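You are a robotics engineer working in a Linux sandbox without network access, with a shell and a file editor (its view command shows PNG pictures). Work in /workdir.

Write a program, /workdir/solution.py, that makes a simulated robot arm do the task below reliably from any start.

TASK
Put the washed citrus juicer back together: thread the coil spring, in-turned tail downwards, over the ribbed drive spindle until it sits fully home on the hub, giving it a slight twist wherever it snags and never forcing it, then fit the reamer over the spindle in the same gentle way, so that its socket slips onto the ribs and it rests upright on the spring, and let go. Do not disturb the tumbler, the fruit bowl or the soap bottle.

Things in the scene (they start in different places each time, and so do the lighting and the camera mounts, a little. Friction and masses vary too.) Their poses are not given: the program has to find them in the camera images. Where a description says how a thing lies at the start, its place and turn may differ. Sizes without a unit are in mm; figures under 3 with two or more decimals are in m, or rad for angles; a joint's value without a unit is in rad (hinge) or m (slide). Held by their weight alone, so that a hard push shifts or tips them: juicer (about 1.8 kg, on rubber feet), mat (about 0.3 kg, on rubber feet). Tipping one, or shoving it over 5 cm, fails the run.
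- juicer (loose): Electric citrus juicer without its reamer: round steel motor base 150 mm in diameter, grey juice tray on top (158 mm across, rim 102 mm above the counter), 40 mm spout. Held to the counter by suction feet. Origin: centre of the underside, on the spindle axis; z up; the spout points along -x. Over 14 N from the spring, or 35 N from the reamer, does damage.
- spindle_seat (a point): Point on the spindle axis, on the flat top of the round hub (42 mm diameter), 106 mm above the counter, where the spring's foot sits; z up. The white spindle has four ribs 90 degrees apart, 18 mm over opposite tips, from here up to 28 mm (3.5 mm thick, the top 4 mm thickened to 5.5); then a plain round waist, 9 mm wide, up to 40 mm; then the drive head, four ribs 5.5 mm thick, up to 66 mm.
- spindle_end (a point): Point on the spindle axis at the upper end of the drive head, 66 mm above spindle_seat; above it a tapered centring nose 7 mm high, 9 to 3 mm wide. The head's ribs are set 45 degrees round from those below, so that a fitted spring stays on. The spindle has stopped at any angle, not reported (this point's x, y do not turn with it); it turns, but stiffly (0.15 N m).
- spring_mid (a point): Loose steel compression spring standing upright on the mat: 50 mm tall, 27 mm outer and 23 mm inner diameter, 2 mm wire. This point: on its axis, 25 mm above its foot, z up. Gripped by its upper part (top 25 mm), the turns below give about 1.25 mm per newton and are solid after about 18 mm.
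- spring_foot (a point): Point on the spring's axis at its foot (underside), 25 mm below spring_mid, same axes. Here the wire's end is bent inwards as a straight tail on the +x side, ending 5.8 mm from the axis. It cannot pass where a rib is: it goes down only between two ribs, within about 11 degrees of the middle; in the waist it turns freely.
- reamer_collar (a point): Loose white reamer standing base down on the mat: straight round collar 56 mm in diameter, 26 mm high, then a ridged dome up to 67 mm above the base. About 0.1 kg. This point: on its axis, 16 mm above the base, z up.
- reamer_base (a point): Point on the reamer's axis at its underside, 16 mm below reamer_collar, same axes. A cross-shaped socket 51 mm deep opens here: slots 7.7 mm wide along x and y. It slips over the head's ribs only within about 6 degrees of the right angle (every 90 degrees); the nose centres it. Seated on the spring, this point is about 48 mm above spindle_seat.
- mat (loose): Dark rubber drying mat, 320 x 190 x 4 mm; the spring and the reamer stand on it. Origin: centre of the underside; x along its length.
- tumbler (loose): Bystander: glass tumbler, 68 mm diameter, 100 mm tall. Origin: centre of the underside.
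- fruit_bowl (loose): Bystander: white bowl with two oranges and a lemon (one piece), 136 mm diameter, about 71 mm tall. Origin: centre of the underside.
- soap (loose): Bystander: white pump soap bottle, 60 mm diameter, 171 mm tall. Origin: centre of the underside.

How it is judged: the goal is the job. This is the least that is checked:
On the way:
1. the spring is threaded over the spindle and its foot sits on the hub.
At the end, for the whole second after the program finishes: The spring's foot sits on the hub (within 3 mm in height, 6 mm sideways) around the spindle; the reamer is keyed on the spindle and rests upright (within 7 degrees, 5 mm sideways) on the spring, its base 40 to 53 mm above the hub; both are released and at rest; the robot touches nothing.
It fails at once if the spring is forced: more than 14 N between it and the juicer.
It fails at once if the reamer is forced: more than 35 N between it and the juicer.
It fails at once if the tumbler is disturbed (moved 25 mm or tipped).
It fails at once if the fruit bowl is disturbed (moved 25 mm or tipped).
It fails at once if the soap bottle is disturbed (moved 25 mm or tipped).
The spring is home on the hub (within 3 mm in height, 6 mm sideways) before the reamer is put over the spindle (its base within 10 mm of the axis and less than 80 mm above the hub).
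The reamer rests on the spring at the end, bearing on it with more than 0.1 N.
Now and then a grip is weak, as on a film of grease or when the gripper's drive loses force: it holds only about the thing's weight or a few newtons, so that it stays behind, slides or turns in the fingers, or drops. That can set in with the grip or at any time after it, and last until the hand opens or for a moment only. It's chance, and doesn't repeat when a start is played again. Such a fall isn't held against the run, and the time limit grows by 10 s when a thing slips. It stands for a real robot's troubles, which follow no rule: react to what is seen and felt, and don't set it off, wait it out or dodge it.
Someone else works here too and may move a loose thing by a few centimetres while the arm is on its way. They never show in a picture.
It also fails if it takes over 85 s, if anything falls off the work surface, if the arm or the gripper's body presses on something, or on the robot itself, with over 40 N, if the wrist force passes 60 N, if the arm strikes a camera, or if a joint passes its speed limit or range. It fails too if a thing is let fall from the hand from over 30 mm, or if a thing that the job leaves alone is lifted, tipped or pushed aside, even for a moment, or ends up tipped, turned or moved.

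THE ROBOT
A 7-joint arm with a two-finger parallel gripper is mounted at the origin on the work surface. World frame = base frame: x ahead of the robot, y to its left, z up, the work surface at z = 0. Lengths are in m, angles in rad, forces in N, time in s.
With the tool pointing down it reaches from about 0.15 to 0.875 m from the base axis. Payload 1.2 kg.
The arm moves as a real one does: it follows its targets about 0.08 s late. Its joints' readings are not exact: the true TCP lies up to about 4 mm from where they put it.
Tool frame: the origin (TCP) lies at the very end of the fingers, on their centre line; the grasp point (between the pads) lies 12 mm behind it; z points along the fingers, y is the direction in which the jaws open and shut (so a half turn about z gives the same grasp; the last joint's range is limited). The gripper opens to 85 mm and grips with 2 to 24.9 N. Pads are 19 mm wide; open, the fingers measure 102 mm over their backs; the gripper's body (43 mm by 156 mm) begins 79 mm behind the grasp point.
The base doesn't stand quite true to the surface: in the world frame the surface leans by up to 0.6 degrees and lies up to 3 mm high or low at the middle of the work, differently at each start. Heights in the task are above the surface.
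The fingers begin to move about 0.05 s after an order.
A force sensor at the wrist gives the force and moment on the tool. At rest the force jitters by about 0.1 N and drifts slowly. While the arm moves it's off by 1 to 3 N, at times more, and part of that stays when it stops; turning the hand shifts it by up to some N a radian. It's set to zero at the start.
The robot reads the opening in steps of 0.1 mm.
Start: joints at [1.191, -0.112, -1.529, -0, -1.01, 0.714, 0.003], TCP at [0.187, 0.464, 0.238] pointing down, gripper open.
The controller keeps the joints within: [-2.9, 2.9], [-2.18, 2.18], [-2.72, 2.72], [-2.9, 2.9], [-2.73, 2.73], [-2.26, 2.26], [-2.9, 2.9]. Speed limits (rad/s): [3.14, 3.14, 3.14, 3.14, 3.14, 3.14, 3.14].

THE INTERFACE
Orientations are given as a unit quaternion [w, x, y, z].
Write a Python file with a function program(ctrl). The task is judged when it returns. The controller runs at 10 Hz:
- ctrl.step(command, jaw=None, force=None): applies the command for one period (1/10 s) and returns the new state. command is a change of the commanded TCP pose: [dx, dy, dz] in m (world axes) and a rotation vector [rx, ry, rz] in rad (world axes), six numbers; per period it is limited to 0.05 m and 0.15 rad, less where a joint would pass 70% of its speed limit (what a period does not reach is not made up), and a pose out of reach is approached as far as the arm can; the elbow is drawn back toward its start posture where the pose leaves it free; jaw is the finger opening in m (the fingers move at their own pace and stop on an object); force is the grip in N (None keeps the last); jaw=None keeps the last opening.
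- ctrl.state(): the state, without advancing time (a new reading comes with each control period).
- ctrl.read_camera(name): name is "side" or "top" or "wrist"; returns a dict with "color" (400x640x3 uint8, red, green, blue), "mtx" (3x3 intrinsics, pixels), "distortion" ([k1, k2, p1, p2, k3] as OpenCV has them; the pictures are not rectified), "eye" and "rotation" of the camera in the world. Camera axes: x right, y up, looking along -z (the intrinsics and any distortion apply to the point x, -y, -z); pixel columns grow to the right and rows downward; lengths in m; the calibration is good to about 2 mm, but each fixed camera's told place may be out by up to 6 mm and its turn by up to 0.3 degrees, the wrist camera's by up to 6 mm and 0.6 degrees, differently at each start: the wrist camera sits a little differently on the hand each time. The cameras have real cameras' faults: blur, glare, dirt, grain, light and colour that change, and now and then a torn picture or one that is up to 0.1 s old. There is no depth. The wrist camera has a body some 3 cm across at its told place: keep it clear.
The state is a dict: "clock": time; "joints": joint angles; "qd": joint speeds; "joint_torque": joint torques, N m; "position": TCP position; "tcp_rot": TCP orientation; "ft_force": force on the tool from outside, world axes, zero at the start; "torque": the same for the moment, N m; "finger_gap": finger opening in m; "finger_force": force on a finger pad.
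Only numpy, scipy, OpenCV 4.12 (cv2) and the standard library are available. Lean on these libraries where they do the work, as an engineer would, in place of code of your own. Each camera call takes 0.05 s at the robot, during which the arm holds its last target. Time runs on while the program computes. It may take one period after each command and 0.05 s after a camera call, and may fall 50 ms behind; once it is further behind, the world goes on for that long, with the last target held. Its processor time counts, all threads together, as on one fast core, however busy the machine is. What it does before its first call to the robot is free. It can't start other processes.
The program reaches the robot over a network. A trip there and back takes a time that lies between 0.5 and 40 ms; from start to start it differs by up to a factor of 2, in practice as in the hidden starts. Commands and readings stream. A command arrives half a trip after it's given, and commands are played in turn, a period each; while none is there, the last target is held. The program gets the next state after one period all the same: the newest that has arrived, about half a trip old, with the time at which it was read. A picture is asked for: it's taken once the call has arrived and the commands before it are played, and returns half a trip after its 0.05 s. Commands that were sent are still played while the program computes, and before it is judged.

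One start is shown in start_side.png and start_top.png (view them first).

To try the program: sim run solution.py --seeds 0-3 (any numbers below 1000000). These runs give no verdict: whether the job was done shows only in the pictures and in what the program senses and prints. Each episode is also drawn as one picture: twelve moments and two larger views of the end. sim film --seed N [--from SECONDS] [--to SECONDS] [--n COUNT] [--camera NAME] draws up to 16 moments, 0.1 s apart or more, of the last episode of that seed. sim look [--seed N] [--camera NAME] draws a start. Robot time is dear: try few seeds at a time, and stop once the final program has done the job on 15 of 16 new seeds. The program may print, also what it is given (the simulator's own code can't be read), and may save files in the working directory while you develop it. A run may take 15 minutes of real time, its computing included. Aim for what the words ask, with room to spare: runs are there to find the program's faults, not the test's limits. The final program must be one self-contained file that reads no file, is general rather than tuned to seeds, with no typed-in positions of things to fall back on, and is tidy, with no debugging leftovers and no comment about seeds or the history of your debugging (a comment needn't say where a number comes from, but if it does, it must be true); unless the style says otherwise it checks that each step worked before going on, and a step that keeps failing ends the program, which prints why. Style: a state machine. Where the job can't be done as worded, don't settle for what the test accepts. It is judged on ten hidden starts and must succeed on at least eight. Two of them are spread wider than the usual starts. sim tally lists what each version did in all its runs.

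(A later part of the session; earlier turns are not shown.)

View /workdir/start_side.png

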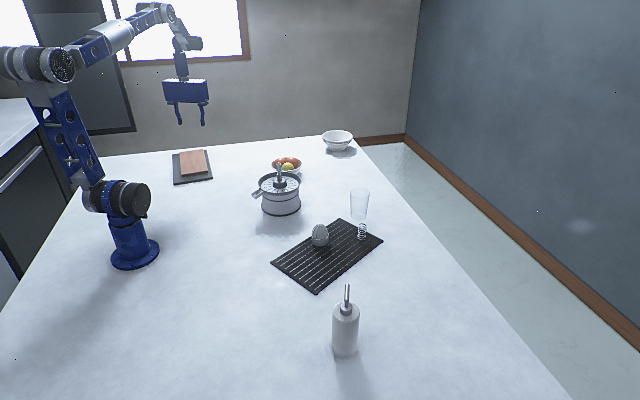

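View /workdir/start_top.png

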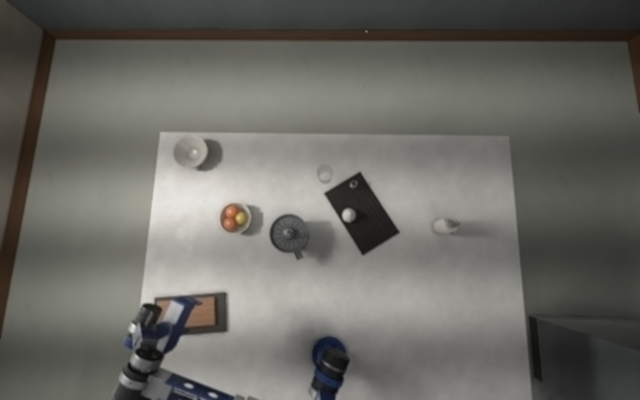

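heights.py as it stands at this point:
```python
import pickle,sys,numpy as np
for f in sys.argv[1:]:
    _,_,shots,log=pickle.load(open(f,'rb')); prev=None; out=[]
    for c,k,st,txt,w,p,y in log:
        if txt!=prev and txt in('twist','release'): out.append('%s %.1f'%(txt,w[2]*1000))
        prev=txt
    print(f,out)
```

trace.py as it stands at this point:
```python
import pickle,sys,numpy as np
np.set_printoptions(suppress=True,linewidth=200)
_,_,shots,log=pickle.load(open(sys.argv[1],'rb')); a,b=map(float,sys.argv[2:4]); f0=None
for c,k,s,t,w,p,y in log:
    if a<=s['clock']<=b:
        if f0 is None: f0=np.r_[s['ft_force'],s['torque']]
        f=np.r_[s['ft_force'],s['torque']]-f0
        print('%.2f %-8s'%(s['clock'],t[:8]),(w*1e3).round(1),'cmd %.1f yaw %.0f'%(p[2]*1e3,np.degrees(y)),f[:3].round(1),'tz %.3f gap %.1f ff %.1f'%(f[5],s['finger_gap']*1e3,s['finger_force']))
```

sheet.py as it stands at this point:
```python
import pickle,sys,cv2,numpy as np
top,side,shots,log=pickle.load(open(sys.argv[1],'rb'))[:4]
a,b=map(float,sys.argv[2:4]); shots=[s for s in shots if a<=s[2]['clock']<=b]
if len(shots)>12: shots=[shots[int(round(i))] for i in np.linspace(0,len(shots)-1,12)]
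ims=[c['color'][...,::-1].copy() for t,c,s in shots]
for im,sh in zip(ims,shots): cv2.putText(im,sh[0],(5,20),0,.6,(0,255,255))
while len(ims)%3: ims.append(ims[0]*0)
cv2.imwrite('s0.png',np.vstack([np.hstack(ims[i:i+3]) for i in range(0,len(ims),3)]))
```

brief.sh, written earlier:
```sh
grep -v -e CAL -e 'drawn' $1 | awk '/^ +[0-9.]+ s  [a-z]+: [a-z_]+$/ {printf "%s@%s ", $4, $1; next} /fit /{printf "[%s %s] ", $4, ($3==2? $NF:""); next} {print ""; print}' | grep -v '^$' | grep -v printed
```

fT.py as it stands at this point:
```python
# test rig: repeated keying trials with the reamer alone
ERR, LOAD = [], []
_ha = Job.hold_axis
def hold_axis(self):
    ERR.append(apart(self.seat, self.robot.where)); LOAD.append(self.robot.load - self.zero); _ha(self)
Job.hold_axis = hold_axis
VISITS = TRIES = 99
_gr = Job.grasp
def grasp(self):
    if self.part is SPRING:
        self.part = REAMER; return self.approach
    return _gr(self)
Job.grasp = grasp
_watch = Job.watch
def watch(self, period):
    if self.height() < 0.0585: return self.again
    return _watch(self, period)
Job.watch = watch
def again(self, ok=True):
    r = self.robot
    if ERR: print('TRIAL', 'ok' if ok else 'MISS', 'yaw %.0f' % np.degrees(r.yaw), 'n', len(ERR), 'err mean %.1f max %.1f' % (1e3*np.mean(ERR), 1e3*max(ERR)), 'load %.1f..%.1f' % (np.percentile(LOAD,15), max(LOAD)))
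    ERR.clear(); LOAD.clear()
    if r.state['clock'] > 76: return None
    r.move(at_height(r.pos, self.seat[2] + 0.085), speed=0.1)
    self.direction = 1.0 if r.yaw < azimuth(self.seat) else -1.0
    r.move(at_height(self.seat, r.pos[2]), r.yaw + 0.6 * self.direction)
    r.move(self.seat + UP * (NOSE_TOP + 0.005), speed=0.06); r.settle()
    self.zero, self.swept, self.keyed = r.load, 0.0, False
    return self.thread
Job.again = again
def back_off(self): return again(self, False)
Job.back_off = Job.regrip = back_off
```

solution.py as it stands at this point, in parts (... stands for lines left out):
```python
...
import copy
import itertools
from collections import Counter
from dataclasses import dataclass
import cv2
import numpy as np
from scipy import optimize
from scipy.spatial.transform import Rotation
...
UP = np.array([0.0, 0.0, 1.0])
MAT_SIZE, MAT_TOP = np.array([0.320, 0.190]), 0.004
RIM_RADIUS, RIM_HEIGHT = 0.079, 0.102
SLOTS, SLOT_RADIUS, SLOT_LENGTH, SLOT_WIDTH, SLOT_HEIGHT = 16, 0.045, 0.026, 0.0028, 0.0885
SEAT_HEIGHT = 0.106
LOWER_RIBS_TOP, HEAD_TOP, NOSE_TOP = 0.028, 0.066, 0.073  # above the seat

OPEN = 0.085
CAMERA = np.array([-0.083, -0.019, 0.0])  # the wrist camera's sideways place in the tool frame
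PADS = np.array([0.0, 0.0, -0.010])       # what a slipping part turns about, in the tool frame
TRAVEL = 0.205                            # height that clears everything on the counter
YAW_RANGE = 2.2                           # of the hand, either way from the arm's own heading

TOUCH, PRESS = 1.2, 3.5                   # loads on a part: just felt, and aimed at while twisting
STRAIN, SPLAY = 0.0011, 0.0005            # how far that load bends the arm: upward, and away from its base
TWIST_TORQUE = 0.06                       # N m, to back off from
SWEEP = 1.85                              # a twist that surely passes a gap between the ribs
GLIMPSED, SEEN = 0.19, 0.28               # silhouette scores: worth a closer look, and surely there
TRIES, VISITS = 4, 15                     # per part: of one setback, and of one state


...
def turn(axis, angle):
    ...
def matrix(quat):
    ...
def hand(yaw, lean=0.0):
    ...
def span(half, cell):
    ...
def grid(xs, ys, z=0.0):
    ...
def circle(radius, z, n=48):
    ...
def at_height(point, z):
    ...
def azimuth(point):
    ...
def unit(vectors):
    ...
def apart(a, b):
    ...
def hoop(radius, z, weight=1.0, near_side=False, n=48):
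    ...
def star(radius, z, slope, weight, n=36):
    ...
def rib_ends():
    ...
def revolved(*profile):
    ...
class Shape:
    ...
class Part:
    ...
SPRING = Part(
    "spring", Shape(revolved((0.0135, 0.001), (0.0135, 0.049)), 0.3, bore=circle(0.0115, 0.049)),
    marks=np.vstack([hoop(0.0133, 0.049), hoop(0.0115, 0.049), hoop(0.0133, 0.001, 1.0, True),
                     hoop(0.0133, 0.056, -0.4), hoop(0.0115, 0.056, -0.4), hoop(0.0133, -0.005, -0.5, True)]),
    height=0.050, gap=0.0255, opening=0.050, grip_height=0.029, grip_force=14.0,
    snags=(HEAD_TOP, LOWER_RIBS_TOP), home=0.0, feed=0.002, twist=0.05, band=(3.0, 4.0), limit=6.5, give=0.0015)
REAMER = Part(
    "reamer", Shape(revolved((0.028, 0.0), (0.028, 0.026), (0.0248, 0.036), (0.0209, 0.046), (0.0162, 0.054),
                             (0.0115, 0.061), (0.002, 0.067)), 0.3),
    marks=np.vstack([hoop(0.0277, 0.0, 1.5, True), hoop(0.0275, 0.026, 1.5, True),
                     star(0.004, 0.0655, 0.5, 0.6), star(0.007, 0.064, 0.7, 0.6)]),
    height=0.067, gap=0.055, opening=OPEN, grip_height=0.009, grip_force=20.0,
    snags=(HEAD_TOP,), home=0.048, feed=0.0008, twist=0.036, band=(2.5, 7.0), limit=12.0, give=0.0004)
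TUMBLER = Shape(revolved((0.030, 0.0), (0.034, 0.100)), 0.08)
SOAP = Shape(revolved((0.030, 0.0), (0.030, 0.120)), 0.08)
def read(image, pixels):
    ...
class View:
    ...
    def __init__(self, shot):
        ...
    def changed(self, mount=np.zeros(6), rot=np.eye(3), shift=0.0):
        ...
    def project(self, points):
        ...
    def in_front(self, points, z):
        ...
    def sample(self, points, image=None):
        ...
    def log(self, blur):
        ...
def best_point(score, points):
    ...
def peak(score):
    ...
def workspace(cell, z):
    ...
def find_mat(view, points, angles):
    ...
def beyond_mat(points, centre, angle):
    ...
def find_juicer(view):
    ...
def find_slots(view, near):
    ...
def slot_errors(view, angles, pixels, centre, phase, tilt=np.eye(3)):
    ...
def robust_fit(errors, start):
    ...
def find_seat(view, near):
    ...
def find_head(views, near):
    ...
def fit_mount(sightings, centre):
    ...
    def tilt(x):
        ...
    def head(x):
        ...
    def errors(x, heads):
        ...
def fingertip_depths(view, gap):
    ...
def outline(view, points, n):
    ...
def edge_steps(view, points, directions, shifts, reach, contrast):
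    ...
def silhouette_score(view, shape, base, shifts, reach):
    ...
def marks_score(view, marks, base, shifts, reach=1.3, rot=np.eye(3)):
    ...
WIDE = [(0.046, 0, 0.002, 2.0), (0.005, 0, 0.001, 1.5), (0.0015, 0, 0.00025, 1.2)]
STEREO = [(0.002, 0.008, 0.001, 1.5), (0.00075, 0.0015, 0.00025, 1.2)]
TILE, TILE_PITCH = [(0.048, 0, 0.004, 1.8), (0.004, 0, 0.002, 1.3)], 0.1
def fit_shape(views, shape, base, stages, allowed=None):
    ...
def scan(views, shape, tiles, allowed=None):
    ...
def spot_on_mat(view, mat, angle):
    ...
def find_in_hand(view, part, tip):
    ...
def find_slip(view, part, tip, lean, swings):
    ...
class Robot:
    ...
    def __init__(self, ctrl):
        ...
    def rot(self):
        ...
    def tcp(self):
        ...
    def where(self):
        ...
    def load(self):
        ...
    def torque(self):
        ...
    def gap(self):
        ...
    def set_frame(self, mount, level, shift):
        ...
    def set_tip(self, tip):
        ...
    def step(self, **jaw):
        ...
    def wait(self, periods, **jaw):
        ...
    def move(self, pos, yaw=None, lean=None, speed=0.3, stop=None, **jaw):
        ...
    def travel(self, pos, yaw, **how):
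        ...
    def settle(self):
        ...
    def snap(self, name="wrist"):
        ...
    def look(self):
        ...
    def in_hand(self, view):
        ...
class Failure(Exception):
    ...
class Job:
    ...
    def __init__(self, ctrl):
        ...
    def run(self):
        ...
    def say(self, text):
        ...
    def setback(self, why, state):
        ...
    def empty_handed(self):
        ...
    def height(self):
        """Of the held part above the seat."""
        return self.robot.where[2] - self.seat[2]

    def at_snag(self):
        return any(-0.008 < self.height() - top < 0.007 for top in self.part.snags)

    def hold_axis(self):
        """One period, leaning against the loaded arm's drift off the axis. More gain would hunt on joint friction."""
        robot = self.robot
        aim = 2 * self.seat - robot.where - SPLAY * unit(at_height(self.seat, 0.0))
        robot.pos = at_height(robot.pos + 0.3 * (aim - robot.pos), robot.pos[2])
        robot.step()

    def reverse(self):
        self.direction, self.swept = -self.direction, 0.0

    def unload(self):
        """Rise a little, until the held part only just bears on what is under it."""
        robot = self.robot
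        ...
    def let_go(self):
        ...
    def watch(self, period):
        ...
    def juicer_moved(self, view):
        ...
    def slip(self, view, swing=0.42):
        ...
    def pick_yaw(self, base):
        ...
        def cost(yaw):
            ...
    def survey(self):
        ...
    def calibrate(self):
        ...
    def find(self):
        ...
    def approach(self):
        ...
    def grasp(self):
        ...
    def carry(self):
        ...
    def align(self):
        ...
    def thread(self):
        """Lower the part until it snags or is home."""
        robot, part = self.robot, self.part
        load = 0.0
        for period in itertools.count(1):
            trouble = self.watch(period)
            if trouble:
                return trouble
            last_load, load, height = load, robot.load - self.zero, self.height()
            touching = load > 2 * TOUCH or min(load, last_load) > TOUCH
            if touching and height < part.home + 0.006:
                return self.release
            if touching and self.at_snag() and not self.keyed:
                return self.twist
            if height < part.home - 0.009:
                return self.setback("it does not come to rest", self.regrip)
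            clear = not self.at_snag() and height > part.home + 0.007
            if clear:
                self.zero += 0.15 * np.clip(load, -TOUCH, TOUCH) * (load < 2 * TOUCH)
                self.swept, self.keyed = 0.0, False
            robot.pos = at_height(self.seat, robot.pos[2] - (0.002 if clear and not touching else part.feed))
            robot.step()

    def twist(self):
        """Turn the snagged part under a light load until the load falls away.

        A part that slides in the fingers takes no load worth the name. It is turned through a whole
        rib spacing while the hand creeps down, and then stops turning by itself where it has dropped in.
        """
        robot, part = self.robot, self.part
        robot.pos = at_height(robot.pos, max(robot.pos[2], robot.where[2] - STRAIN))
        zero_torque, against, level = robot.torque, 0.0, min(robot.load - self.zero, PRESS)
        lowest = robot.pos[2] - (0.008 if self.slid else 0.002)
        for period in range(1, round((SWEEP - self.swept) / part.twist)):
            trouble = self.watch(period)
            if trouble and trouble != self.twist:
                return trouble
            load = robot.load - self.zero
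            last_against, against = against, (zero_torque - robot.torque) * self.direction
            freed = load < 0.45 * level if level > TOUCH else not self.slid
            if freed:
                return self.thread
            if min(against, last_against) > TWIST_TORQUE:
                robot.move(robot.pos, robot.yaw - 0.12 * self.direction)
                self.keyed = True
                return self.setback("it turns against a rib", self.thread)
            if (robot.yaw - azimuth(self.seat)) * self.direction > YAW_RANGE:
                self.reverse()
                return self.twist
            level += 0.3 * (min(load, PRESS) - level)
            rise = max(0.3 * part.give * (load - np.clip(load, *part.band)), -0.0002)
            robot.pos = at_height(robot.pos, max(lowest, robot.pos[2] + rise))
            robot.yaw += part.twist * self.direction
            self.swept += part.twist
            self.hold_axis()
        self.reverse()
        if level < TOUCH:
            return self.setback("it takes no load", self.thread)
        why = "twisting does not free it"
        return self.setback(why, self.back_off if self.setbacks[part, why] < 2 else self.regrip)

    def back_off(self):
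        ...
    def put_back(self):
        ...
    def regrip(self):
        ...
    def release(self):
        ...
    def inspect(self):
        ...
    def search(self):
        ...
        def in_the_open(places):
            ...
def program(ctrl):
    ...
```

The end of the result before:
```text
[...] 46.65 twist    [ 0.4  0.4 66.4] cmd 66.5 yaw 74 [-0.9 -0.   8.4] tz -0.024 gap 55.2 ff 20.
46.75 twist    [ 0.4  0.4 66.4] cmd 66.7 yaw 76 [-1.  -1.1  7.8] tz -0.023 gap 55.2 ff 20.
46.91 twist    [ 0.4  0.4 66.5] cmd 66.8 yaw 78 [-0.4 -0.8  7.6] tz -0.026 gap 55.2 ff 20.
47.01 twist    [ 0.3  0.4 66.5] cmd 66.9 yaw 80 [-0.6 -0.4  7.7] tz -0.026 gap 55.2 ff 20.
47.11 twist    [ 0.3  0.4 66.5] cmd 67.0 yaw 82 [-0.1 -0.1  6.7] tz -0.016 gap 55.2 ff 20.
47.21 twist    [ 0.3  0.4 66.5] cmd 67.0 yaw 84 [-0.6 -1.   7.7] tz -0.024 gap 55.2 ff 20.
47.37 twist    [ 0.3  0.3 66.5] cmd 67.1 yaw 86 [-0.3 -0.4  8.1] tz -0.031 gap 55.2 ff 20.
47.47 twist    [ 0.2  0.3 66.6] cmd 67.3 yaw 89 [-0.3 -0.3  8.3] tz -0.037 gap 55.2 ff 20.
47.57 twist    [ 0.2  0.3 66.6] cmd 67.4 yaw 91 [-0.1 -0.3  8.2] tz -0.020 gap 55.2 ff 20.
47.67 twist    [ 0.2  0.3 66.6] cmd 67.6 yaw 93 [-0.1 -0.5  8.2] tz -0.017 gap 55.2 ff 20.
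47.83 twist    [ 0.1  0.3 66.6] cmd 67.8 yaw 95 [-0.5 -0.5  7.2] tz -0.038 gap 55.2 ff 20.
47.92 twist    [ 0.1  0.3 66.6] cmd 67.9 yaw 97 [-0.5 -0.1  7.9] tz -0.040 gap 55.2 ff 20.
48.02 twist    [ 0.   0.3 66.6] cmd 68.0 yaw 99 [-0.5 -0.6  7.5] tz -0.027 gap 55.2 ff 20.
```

```bash
cd /workdir && python3 - <<'E'
s=open('solution.py').read()
def rep(a,b):
    global s
    assert s.count(a)==1,a
    s=s.replace(a,b)
a=s.index('    def hold_axis(self):'); b=s.index('    def reverse(self):')
s=s[:a]+'''    def hold_axis(self):
        self.robot.step()

    def axis(self):
        """Where to aim a part: a little short of the spindle's axis, since a load bends the arm outward."""
        return self.seat - SPLAY * unit(at_height(self.seat, 0.0))

'''+s[b:]
rep("robot.pos = at_height(self.seat, robot.pos[2] - (0.002 if","robot.pos = at_height(self.axis(), robot.pos[2] - (0.002 if")
rep("STRAIN, SPLAY = 0.0011, 0.0005","STRAIN, SPLAY = 0.0006, 0.0006")
open('exp.py','w').write(s)
t=open('fT.py').read()
t=t.replace("    ERR.clear(); LOAD.clear()\n","    ERR.clear(); LOAD.clear(); global STRAIN, N; N += 1; STRAIN = [0.0006, 0.005][N // 2 % 2]\n").replace("print('TRIAL',","print('TRIAL', [0.0006, 0.005][N // 2 % 2],").replace("def again(self, ok=True):\n","N = 0\ndef again(self, ok=True):\n    global STRAIN, N\n").replace("; global STRAIN, N;",";")
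open('dev0.py','w').write(s+open('rec.py').read()+t)
E
sim run dev0.py --seeds 101,103 > o0.txt; grep -e '^seed' -e TRIAL -e REC -e peaks -e Error -e slip -e rib -e inhand o0.txt
```

```text
seed 101: ran (77.32 s, 2.6 s of it while the program computed)
  peaks (forces smoothed over 0.04 s; joint_speed as a share of its limit): {'wrist_N': 8.8, 'joint_speed': 0.46}
    REC d/r_1799219700_16169.pkl
          inhand reamer [ 0.1 -0.   8.8] [0.6 0.  8.8]
    TRIAL 0.0006 ok yaw 53 n 3 err mean 0.6 max 0.7 load 2.2..3.0
    TRIAL 0.0006 ok yaw -37 n 27 err mean 0.3 max 0.7 load 4.2..5.3
    TRIAL 0.005 MISS yaw 101 n 50 err mean 0.7 max 1.1 load 6.0..10.2
    TRIAL 0.005 ok yaw 52 n 7 err mean 0.5 max 0.7 load 4.2..5.7
    TRIAL 0.0006 ok yaw -36 n 26 err mean 0.3 max 0.8 load 4.8..6.2
    TRIAL 0.0006 ok yaw 50 n 25 err mean 0.3 max 0.8 load 4.7..5.7
    TRIAL 0.005 ok yaw -38 n 26 err mean 0.6 max 0.9 load 6.0..7.5
seed 103: ran (83.94 s, 1.67 s of it while the program computed)
  peaks (forces smoothed over 0.04 s; joint_speed as a share of its limit): {'wrist_N': 6.58, 'joint_speed': 0.46}; upsets: ['juicer was moved 18 mm at 5.5 s']
    REC d/r_1799219700_16170.pkl
          inhand reamer [0.3 0.  9.1] [2.  0.  9.1]
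    TRIAL 0.0006 ok yaw -54 n 48 err mean 0.3 max 0.8 load 3.5..7.2
    TRIAL 0.0006 ok yaw 34 n 26 err mean 0.3 max 0.8 load 2.9..6.7
    TRIAL 0.005 ok yaw -56 n 27 err mean 0.5 max 0.9 load 4.0..6.6
    TRIAL 0.005 ok yaw 34 n 27 err mean 0.6 max 0.8 load 5.0..7.7
    TRIAL 0.0006 ok yaw -56 n 27 err mean 0.4 max 0.8 load 3.3..5.7
    TRIAL 0.0006 ok yaw 36 n 28 err mean 0.4 max 0.8 load 3.3..7.1
    TRIAL 0.005 ok yaw -56 n 28 err mean 0.6 max 1.1 load 4.5..7.1
seed 101 drawn, picture: /workdir/pics/film_54_101.png
seed 103 drawn, picture: /workdir/pics/film_54_103.png
```

```bash
cd /workdir && python3 - <<'E'
s=open('exp.py').read()
def rep(a,b):
    global s
    assert s.count(a)==1,a
    s=s.replace(a,b)
rep('''    def hold_axis(self):
        self.robot.step()

''','')
rep("            self.hold_axis()\n","            robot.step()\n")
rep('''STRAIN, SPLAY = 0.0006, 0.0006            # how far that load bends the arm: upward, and away from its base
''','''STRAIN, SPLAY = 0.0006, 0.0006            # how far that load bends the arm: upward, and away from its base
''')
rep("TOUCH, PRESS = 1.2, 3.5                   # loads on a part: just felt, and aimed at while twisting","TOUCH, PRESS = 1.2, 3.5                   # loads on a part: just felt, and enough for twisting")
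open('solution.py','w').write(s)
E
awk 'length>120' solution.py; cat solution.py rec.py > dev.py;  sim run dev.py --seeds 107-110 > out.txt;  bash brief.sh out.txt; python3 heights.py $(grep -oh 'd/r_.*pkl' out.txt)
```

```text
seed 107: ran (49.8 s, 2.21 s of it while the program computed)
  peaks (forces smoothed over 0.04 s; joint_speed as a share of its limit): {'wrist_N': 4.01, 'joint_speed': 0.54}
    REC d/r_1799219892_27527.pkl
survey@0.0 calibrate@0.0 find@9.1 [0.69 ] [0.7 ] approach@11.7 [0.71 ] [0.7 ] [0.69 5.2]] grasp@15.3 [0.68 ] 
          inhand spring [-0.1 -0.  28.9] [-0.1  0.  28.9]
carry@17.8 align@20.3 thread@21.9 twist@22.8 thread@24.3 twist@26.6 thread@28.6 release@30.3 approach@32.0 [0.69 ] [0.48 ] grasp@35.5 [0.41 ] 
          inhand reamer [0.2 0.  9.1] [-0.   0.   9.1]
carry@38.4 align@40.7 thread@42.4 twist@43.4 thread@44.2 release@46.7 inspect@48.1 
     48.4 s  reamer: the juicer is together
seed 108: ran (52.41 s, 3.07 s of it while the program computed)
  peaks (forces smoothed over 0.04 s; joint_speed as a share of its limit): {'wrist_N': 5.24, 'joint_speed': 0.51}; upsets: ['juicer was moved 27 mm at 4.9 s']
    REC d/r_1799219892_27533.pkl
survey@0.0 calibrate@0.0 find@9.5 [0.57 ] [0.71 ] approach@12.1 [0.71 ] [0.73 ] [0.71 3.3]] grasp@16.3 [0.72 ] 
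          inhand spring [ 0.1 -0.  28.8] [-0.2 -0.  28.8]
carry@18.6 align@21.8 thread@23.1 release@27.9 approach@29.7 [0.71 ] [0.53 ] grasp@35.1 [0.49 ] 
          inhand reamer [ 0.2 -0.   8.9] [-0.6 -0.   8.9]
carry@38.0 align@41.3 thread@42.6 twist@43.8 thread@47.0 release@49.5 inspect@50.7 
     51.0 s  reamer: the juicer is together
seed 109: ran (50.32 s, 2.0 s of it while the program computed)
  peaks (forces smoothed over 0.04 s; joint_speed as a share of its limit): {'wrist_N': 5.74, 'joint_speed': 0.47}
    REC d/r_1799219893_27532.pkl
survey@0.0 calibrate@0.0 find@9.4 [0.6 ] [0.69 ] approach@11.7 [0.77 ] [0.5 ] [0.65 5.8]] grasp@15.7 [0.47 ] 
          inhand spring [ 0.1  0.  28.7] [-0.4  0.  28.7]
carry@17.9 align@20.6 thread@21.8 twist@25.1 thread@25.5 release@27.1 approach@28.8 [0.68 ] [0.62 ] grasp@33.6 [0.5 ] 
          inhand reamer [0.  0.  8.7] [-1.   0.   8.7]
carry@36.5 align@38.9 thread@40.1 twist@41.2 thread@45.1 release@47.4 inspect@48.7 
     49.0 s  reamer: the juicer is together
seed 110: ran (51.7 s, 2.69 s of it while the program computed)
  peaks (forces smoothed over 0.04 s; joint_speed as a share of its limit): {'wrist_N': 3.71, 'joint_speed': 0.48}
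    REC d/r_1799219892_27531.pkl
survey@0.0 calibrate@0.0 find@10.3 [0.55 ] [0.67 ] approach@13.2 [0.79 ] [0.47 ] [0.61 3.5]] grasp@17.8 [0.35 ] 
          inhand spring [-0.2 -0.  28.8] [-0.5 -0.  28.8]
carry@20.1 align@22.9 thread@24.5 twist@27.9 thread@28.2 release@29.8 approach@31.6 [0.72 ] [0.53 ] grasp@36.6 [0.44 ] 
          inhand reamer [-0.2 -0.   8.5] [1.5 0.  8.5]
carry@39.5 align@42.5 thread@44.2 twist@45.7 thread@46.2 release@48.6 inspect@50.0 
     50.3 s  reamer: the juicer is together
4 run
d/r_1799219892_27527.pkl ['twist 63.5', 'twist 25.1', 'release -3.7', 'twist 67.6', 'release 48.3']
d/r_1799219892_27533.pkl ['release -4.7', 'twist 66.2', 'release 46.9']
d/r_1799219893_27532.pkl ['twist 23.5', 'release -2.9', 'twist 67.4', 'release 48.8']
d/r_1799219892_27531.pkl ['twist 21.6', 'release -4.9', 'twist 64.3', 'release 45.9']
```

```bash
cd /workdir && python3 trace.py d/r_1799219892_27533.pkl 23 29.5 | cut -c1-100; python3 sheet.py d/r_1799219892_27533.pkl 23 43; grep drawn out.txt
```

View /workdir/s0.png

```text
23.00 align    [ 0.1 -0.6 78.2] cmd 78.0 yaw 82 [0. 0. 0.] tz 0.000 gap 25.2 ff 14.0
23.10 align    [ 0.1 -0.6 78.1] cmd 78.0 yaw 82 [-0.2 -0.1 -0.1] tz -0.001 gap 25.2 ff 14.0
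23.20 thread   [ 0.1 -0.5 77.4] cmd 76.0 yaw 82 [0.5 0.1 0.4] tz -0.003 gap 25.2 ff 14.0
23.30 thread   [-0.7 -0.7 75.1] cmd 74.0 yaw 82 [ 0.4  0.8 -0.6] tz -0.009 gap 25.2 ff 14.0
23.40 thread   [-1.1 -0.7 73.1] cmd 72.0 yaw 82 [ 0.4 -0.  -0. ] tz 0.000 gap 25.2 ff 14.0
23.57 thread   [-0.7 -0.6 71.2] cmd 70.0 yaw 82 [-0.3 -0.4 -0.2] tz -0.003 gap 25.2 ff 14.0
23.67 thread   [-0.5 -0.6 69.5] cmd 68.0 yaw 82 [-0.1 -0.3 -0.4] tz 0.004 gap 25.2 ff 14.0
23.77 thread   [-0.6 -0.6 67.7] cmd 66.0 yaw 82 [-0.4  0.  -0.3] tz -0.001 gap 25.2 ff 14.0
23.87 thread   [-0.6 -0.6 66. ] cmd 64.0 yaw 82 [ 0.  -0.7  1. ] tz -0.002 gap 25.2 ff 14.0
24.03 thread   [-0.8 -1.5 64. ] cmd 62.0 yaw 82 [-0.5 -0.1  0.3] tz -0.007 gap 25.2 ff 14.0
24.13 thread   [-0.2 -1.6 62.1] cmd 60.0 yaw 82 [ 0.2 -0.1  0.1] tz -0.006 gap 25.2 ff 14.0
24.23 thread   [-0.3 -1.4 59.9] cmd 58.0 yaw 82 [-0.1 -0.4  0.4] tz 0.003 gap 25.2 ff 14.0
24.33 thread   [-0.5 -1.3 57.8] cmd 56.0 yaw 82 [-0.8 -0.3  0.2] tz -0.002 gap 25.2 ff 14.0
24.49 thread   [-0.5 -1.4 55.6] cmd 54.0 yaw 82 [-0.2 -0.1  0.3] tz -0.002 gap 25.2 ff 14.0
24.59 thread   [-0.5 -1.4 53.7] cmd 52.0 yaw 82 [-0.1  0.2  0. ] tz -0.000 gap 25.2 ff 14.0
24.69 thread   [-0.5 -1.4 51.6] cmd 50.0 yaw 82 [-0.5  0.2 -0.5] tz 0.004 gap 25.2 ff 14.0
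24.79 thread   [-0.7 -1.2 49.6] cmd 48.0 yaw 82 [-0.3 -0.2  0.1] tz 0.004 gap 25.2 ff 14.0
24.96 thread   [-1.1 -0.9 47.6] cmd 46.0 yaw 82 [ 0.2 -0.4  0.2] tz -0.006 gap 25.2 ff 14.0
25.06 thread   [-1.3 -0.9 45.8] cmd 44.0 yaw 82 [-0.  -0.6  0.6] tz -0.010 gap 25.2 ff 14.0
25.16 thread   [-1.4 -0.8 43.8] cmd 42.0 yaw 82 [ 0.6 -0.6  0.2] tz -0.008 gap 25.2 ff 14.0
25.26 thread   [-1.4 -0.8 41.7] cmd 40.0 yaw 82 [-0.3 -0.5 -0.2] tz -0.006 gap 25.2 ff 14.0
25.43 thread   [-1.2 -0.2 39.3] cmd 38.0 yaw 82 [-0.3  0.1  0.3] tz -0.000 gap 25.2 ff 14.0
25.52 thread   [-1.1  0.3 37.5] cmd 36.0 yaw 82 [-0.6  0.1  0.1] tz -0.003 gap 25.2 ff 14.0
25.62 thread   [-1.2  0.6 35.5] cmd 34.0 yaw 82 [ 0.4 -0.2 -0.2] tz -0.007 gap 25.2 ff 14.0
25.73 thread   [-1.2  0.7 33.5] cmd 32.0 yaw 82 [ 0.   0.2 -0.3] tz -0.009 gap 25.2 ff 14.0
25.89 thread   [-1.1  0.8 31.5] cmd 30.0 yaw 82 [0.2 0.2 0.1] tz -0.002 gap 25.2 ff 14.0
25.99 thread   [-0.9  0.8 29.7] cmd 28.0 yaw 82 [-0.6  0.  -0.2] tz -0.003 gap 25.2 ff 14.0
26.09 thread   [-1.   0.5 27.6] cmd 26.0 yaw 82 [-0.3  0.3  0. ] tz 0.006 gap 25.2 ff 14.0
26.19 thread   [-0.9  0.2 25.6] cmd 24.0 yaw 82 [-0.1  0.3 -0.1] tz -0.003 gap 25.2 ff 14.0
26.36 thread   [-0.9 -0.3 23.5] cmd 22.0 yaw 82 [ 0.  -0.   0.2] tz -0.008 gap 25.2 ff 14.0
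26.46 thread   [-0.7 -0.4 21.7] cmd 20.0 yaw 82 [-0.4 -0.6  0.1] tz 0.000 gap 25.2 ff 14.0
26.56 thread   [-0.8 -0.5 19.6] cmd 18.0 yaw 82 [-0.3 -0.6 -0.7] tz -0.004 gap 25.2 ff 14.0
26.66 thread   [-0.8 -0.5 17.6] cmd 16.0 yaw 82 [-0.1 -0.3  0.3] tz -0.009 gap 25.2 ff 14.0
26.82 thread   [-0.8 -0.5 15.5] cmd 14.0 yaw 82 [-0.2 -0.2  0.3] tz -0.006 gap 25.2 ff 14.0
26.92 thread   [-0.7 -0.5 13.7] cmd 12.0 yaw 82 [-0.4 -0.1 -0. ] tz 0.000 gap 25.2 ff 14.0
27.02 thread   [-0.8 -0.6 11.6] cmd 10.0 yaw 82 [-0.1 -0.6  0.3] tz 0.003 gap 25.2 ff 14.0
27.12 thread   [-0.8 -0.6  9.6] cmd 8.0 yaw 82 [-0.2  0.1 -0.1] tz -0.005 gap 25.2 ff 14.0
27.28 thread   [-0.8 -0.6  7.5] cmd 6.0 yaw 82 [-0.4  0.   0.4] tz -0.003 gap 25.2 ff 14.0
27.38 thread   [-0.7 -0.6  5.7] cmd 4.0 yaw 82 [ 0.1  0.1 -0.1] tz 0.001 gap 25.2 ff 14.0
27.48 thread   [-0.8 -0.6  3.6] cmd 2.0 yaw 82 [-0.3 -0.  -0.4] tz 0.003 gap 25.2 ff 14.0
27.58 thread   [-0.8 -0.6  1.6] cmd -0.0 yaw 82 [-0.4 -0.  -0.5] tz 0.001 gap 25.2 ff 14.0
27.75 thread   [-0.7 -0.5 -0.2] cmd -2.0 yaw 82 [-0.6  0.4  1.3] tz -0.006 gap 25.2 ff 14.0
27.85 thread   [-0.7 -0.5 -1.7] cmd -4.0 yaw 82 [-0.6  0.1  2.1] tz -0.009 gap 25.2 ff 14.0
27.95 thread   [-0.7 -0.5 -3.4] cmd -6.0 yaw 82 [-1.1 -0.4  3.6] tz 0.004 gap 25.2 ff 14.0
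28.12 release  [-0.7 -0.5 -4.7] cmd -4.8 yaw 82 [-1.2 -0.6  4.5] tz -0.009 gap 25.2 ff 14.0
28.22 release  [-0.7 -0.5 -4.8] cmd -3.6 yaw 82 [-1.1 -0.4  4.5] tz -0.010 gap 25.2 ff 14.0
28.32 release  [-0.7 -0.5 -4.7] cmd -2.4 yaw 82 [-0.5 -0.3  4.6] tz -0.002 gap 25.2 ff 14.0
28.42 release  [-0.8 -0.5 -4.5] cmd -1.2 yaw 82 [-0.2 -0.3  3.9] tz -0.006 gap 25.2 ff 14.0
28.52 release  [-0.8 -0.5 -3.5] cmd -0.0 yaw 82 [0.1 0.1 3.4] tz -0.005 gap 25.2 ff 14.0
28.62 release  [-0.8 -0.5 -2.8] cmd -0.0 yaw 82 [0.  0.5 0.8] tz -0.005 gap 27.3 ff 0.0
28.72 release  [-3.1 -1.  -2.8] cmd -0.0 yaw 82 [-0.8 -0.2  0.1] tz -0.012 gap 38.2 ff 0.0
28.82 release  [-2.9 -1.  -2.3] cmd -0.0 yaw 82 [ 0.1 -0.4  0.1] tz -0.013 gap 48.1 ff 0.0
28.92 release  [-1.7 -0.7 -1.4] cmd -0.0 yaw 82 [ 0.1 -0.6  0.4] tz -0.005 gap 49.8 ff 0.0
29.02 release  [-0.8 -0.6 28.8] cmd 31.8 yaw 82 [ 0.7 -0.5 -0.3] tz 0.005 gap 50.0 ff 0.0
29.12 release  [-1.1 -0.7 33.2] cmd 39.8 yaw 82 [-0.8  0.7 -0.1] tz 0.001 gap 50.0 ff 0.0
29.22 release  [-1.  -0.7 42.1] cmd 51.0 yaw 82 [-0.4  0.2  0. ] tz -0.003 gap 50.0 ff 0.0
29.32 release  [-0.5 -0.6 54.1] cmd 63.9 yaw 82 [-0.8 -1.2 -1.4] tz -0.007 gap 50.0 ff 0.0
29.42 release  [-0.2 -0.5 67.2] cmd 76.8 yaw 82 [-0.9 -1.4  1.6] tz -0.001 gap 50.0 ff 0.0
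seed 107 drawn, picture: /workdir/pics/film_58_107.png
seed 108 drawn, picture: /workdir/pics/film_58_108.png
seed 109 drawn, picture: /workdir/pics/film_58_109.png
seed 110 drawn, picture: /workdir/pics/film_58_110.png
```

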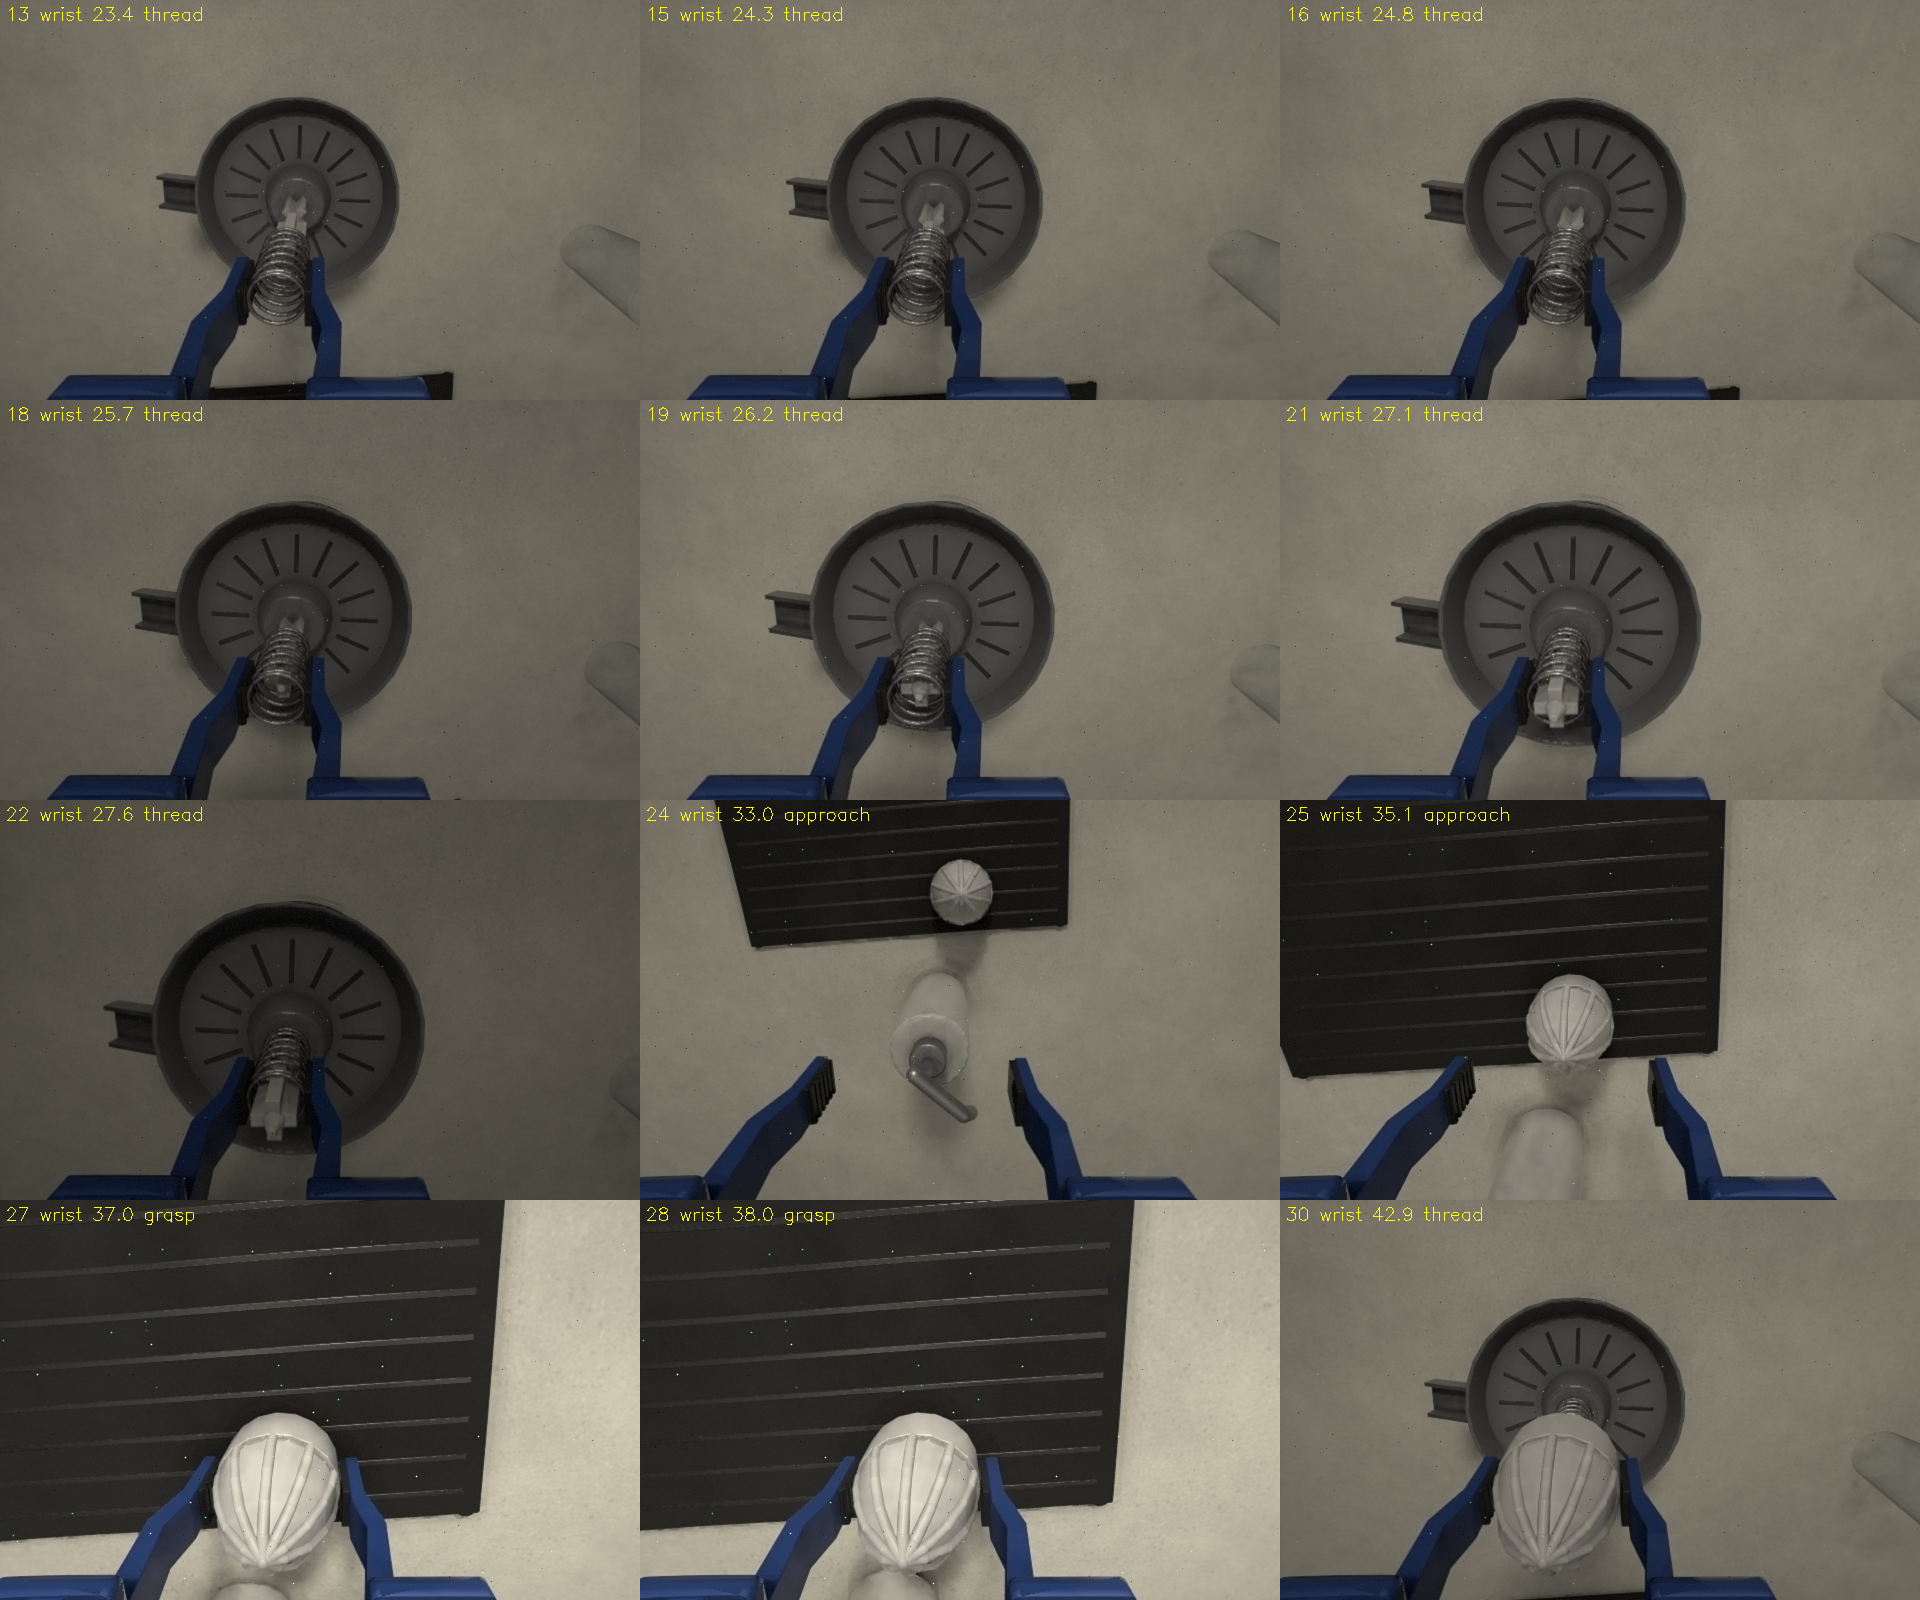

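```bash
cd /workdir && cat fA.py; cat solution.py rec.py fA.py > dev.py; echo "START=(0,0)" > /dev/null; python3 - <<'E'
import ast,re
s=open('/workdir/solution.py').read()
t=ast.parse(s)
names=set()
for n in ast.walk(t):
    if isinstance(n,(ast.FunctionDef,ast.ClassDef)): names.add(n.name)
    if isinstance(n,ast.Name) and isinstance(n.ctx,ast.Store): names.add(n.id)
    if isinstance(n,ast.Attribute) and isinstance(n.ctx,ast.Store): names.add(n.attr)
    if isinstance(n,ast.arg): names.add(n.arg)
print([n for n in names if len(re.findall(r'\b'+n+r'\b',s))<2])
E
sed -n '/def approach/,/def back_off/p' solution.py
```

```text

# test rig: feeble grip that slides under a load too small to feel, until the hand opens
_st = {}
def FAULT(rec, k):
    j = NOW['job']; p = j.part
    if NOW['text'] == 'thread' and p not in _st and j.height() < START[p is REAMER]: _st[p] = 'on'
    if _st.get(p) == 'on':
        if k.get('jaw'): _st[p] = 'off'
        else: return dict(k, force=2.0)
    return k
def _load(self):
    f = self.state['ft_force'][2]; j = NOW['job']
    return j.zero + 0.12 * (f - j.zero) if _st.get(j.part) == 'on' else f
Robot.load = property(_load)
['program']
    def approach(self):
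        """Measure the part from straight above, then again from just over it."""
        robot, part = self.robot, self.part
        on_mat = beyond_mat(self.places[part], self.mat, self.mat_angle) < 0
        base = at_height(self.places[part], MAT_TOP * on_mat + self.rise)
        yaw = self.pick_yaw(base)
        over = base - hand(yaw) @ CAMERA
        robot.travel(at_height(over * min(1.0, 0.75 / apart(over, 0.0)), TRAVEL), yaw, jaw=OPEN)
        above = robot.look()
        score, base = fit_shape([above], part.shape, base, WIDE)
        if score < SEEN:
            return self.setback("it is not where it was", self.search)
        robot.move(at_height(base, TRAVEL - 0.01))
        robot.move(at_height(base, part.height + 0.018))
        close = robot.look()
        _, self.places[part] = fit_shape([close], part.shape, base, WIDE)
        if apart(self.places[part], base) > 0.005:
            return self.setback("it has moved", self.approach)
        self.places[part] = base
        if part is SPRING:  # its sharp rims give its height too, which the reamer's rounded outline does not
            _, self.places[part] = fit_shape([above, close], part.shape, base, STEREO)
            self.rise += self.places[part][2] - base[2]
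        return self.grasp

    def grasp(self):
        """Go down round the part, grip it and see that it comes up with the hand."""
        robot, part, base = self.robot, self.part, self.places[self.part]
        self.lost_at, zero = None, robot.load
        down = base + UP * part.grip_height
        if not robot.move(down, speed=0.1, stop=lambda: robot.load - zero > 6, jaw=part.opening):
            return self.setback("the hand met something on the way down", self.approach)
        score, seen = fit_shape([robot.look()], part.shape, base, WIDE[:2])
        if score > SEEN and apart(seen, base) > 0.008:
            self.places[part] = seen
            return self.setback("it has moved", self.approach)
        robot.wait(4, jaw=0.0, force=part.grip_force)
        if self.empty_handed():
            robot.wait(4, jaw=part.opening)
            return self.setback("the fingers missed it", self.approach)
        robot.set_tip(find_in_hand(robot.in_hand(robot.snap()), part, robot.rot.T @ (base - robot.tcp) * [1, 0, 1]))
        standing = robot.pos
        robot.move(standing + UP * 0.010)
        slipped = self.slip(robot.look(), swing=0.0) or self.empty_handed()
        if slipped or robot.state["finger_force"] < 0.9 * part.grip_force:
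            robot.move(standing, speed=0.03)
            robot.wait(1)
            self.let_go()
            return self.setback("the grip is weak", self.approach)
        return self.carry

    def carry(self):
        """Bring the part over the spindle, with room left for twisting."""
        robot, heading = self.robot, azimuth(self.seat)
        self.direction = 1.0 if robot.yaw < heading else -1.0
        if not robot.travel(at_height(self.seat, TRAVEL), heading - 1.2 * self.direction, stop=self.empty_handed):
            return self.setback("it fell", self.search)
        return self.align

    def align(self):
        """Measure the spindle and the part in the hand, and put one just over the other."""
        robot = self.robot
        view = robot.look()
        if self.empty_handed():
            return self.setback("it fell", self.search)
        seat = find_seat(view, self.seat)
        if seat is None:
            robot.move(at_height(self.seat, TRAVEL + 0.02), robot.yaw + 0.3 * self.direction)
            return self.setback("the tray is not to be seen", self.align)
        moved, self.seat = apart(seat, robot.where) > 0.010, seat
        slip = self.slip(view)
        if slip:
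            robot.set_tip(slip[0])
            robot.move(at_height(seat, TRAVEL), lean=slip[1])
            return self.setback("it has shifted in the fingers", self.align)
        if moved:
            robot.move(at_height(seat, TRAVEL))
            return self.setback("the juicer has moved", self.align)
        robot.move(seat + UP * (NOSE_TOP + 0.005), speed=0.06)
        robot.settle()
        self.zero, self.swept, self.keyed = robot.load, 0.0, False
        return self.thread

    def thread(self):
        """Lower the part until it snags or is home."""
        robot, part = self.robot, self.part
        load = 0.0
        for period in itertools.count(1):
            trouble = self.watch(period)
            if trouble:
                return trouble
            last_load, load, height = load, robot.load - self.zero, self.height()
            touching = load > 2 * TOUCH or min(load, last_load) > TOUCH
            if touching and height < part.home + 0.006:
                return self.release
            if touching and self.at_snag() and not self.keyed:
                return self.twist
            if height < part.home - 0.009:
                return self.setback("it does not come to rest", self.regrip)
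            clear = not self.at_snag() and height > part.home + 0.007
            if clear:
                self.zero += 0.15 * np.clip(load, -TOUCH, TOUCH) * (load < 2 * TOUCH)
                self.swept, self.keyed = 0.0, False
            robot.pos = at_height(self.axis(), robot.pos[2] - (0.002 if clear and not touching else part.feed))
            robot.step()

    def twist(self):
        """Turn the snagged part under a light load until the load falls away.

        A part that slides in the fingers takes no load worth the name. It is turned through a whole
        rib spacing while the hand creeps down, and then stops turning by itself where it has dropped in.
        """
        robot, part = self.robot, self.part
        robot.pos = at_height(robot.pos, max(robot.pos[2], robot.where[2] - STRAIN))
        zero_torque, against, level = robot.torque, 0.0, min(robot.load - self.zero, PRESS)
        lowest = robot.pos[2] - (0.008 if self.slid else 0.002)
        for period in range(1, round((SWEEP - self.swept) / part.twist)):
            trouble = self.watch(period)
            if trouble and trouble != self.twist:
                return trouble
            load = robot.load - self.zero
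            last_against, against = against, (zero_torque - robot.torque) * self.direction
            freed = load < 0.45 * level if level > TOUCH else not self.slid
            if freed:
                return self.thread
            if min(against, last_against) > TWIST_TORQUE:
                robot.move(robot.pos, robot.yaw - 0.12 * self.direction)
                self.keyed = True
                return self.setback("it turns against a rib", self.thread)
            if (robot.yaw - azimuth(self.seat)) * self.direction > YAW_RANGE:
                self.reverse()
                return self.twist
            level += 0.3 * (min(load, PRESS) - level)
            rise = max(0.3 * part.give * (load - np.clip(load, *part.band)), -0.0002)
            robot.pos = at_height(robot.pos, max(lowest, robot.pos[2] + rise))
            robot.yaw += part.twist * self.direction
            self.swept += part.twist
            robot.step()
        self.reverse()
        if level < TOUCH:
            return self.setback("it takes no load", self.thread)
        why = "twisting does not free it"
        return self.setback(why, self.back_off if self.setbacks[part, why] < 2 else self.regrip)

    def back_off(self):
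```

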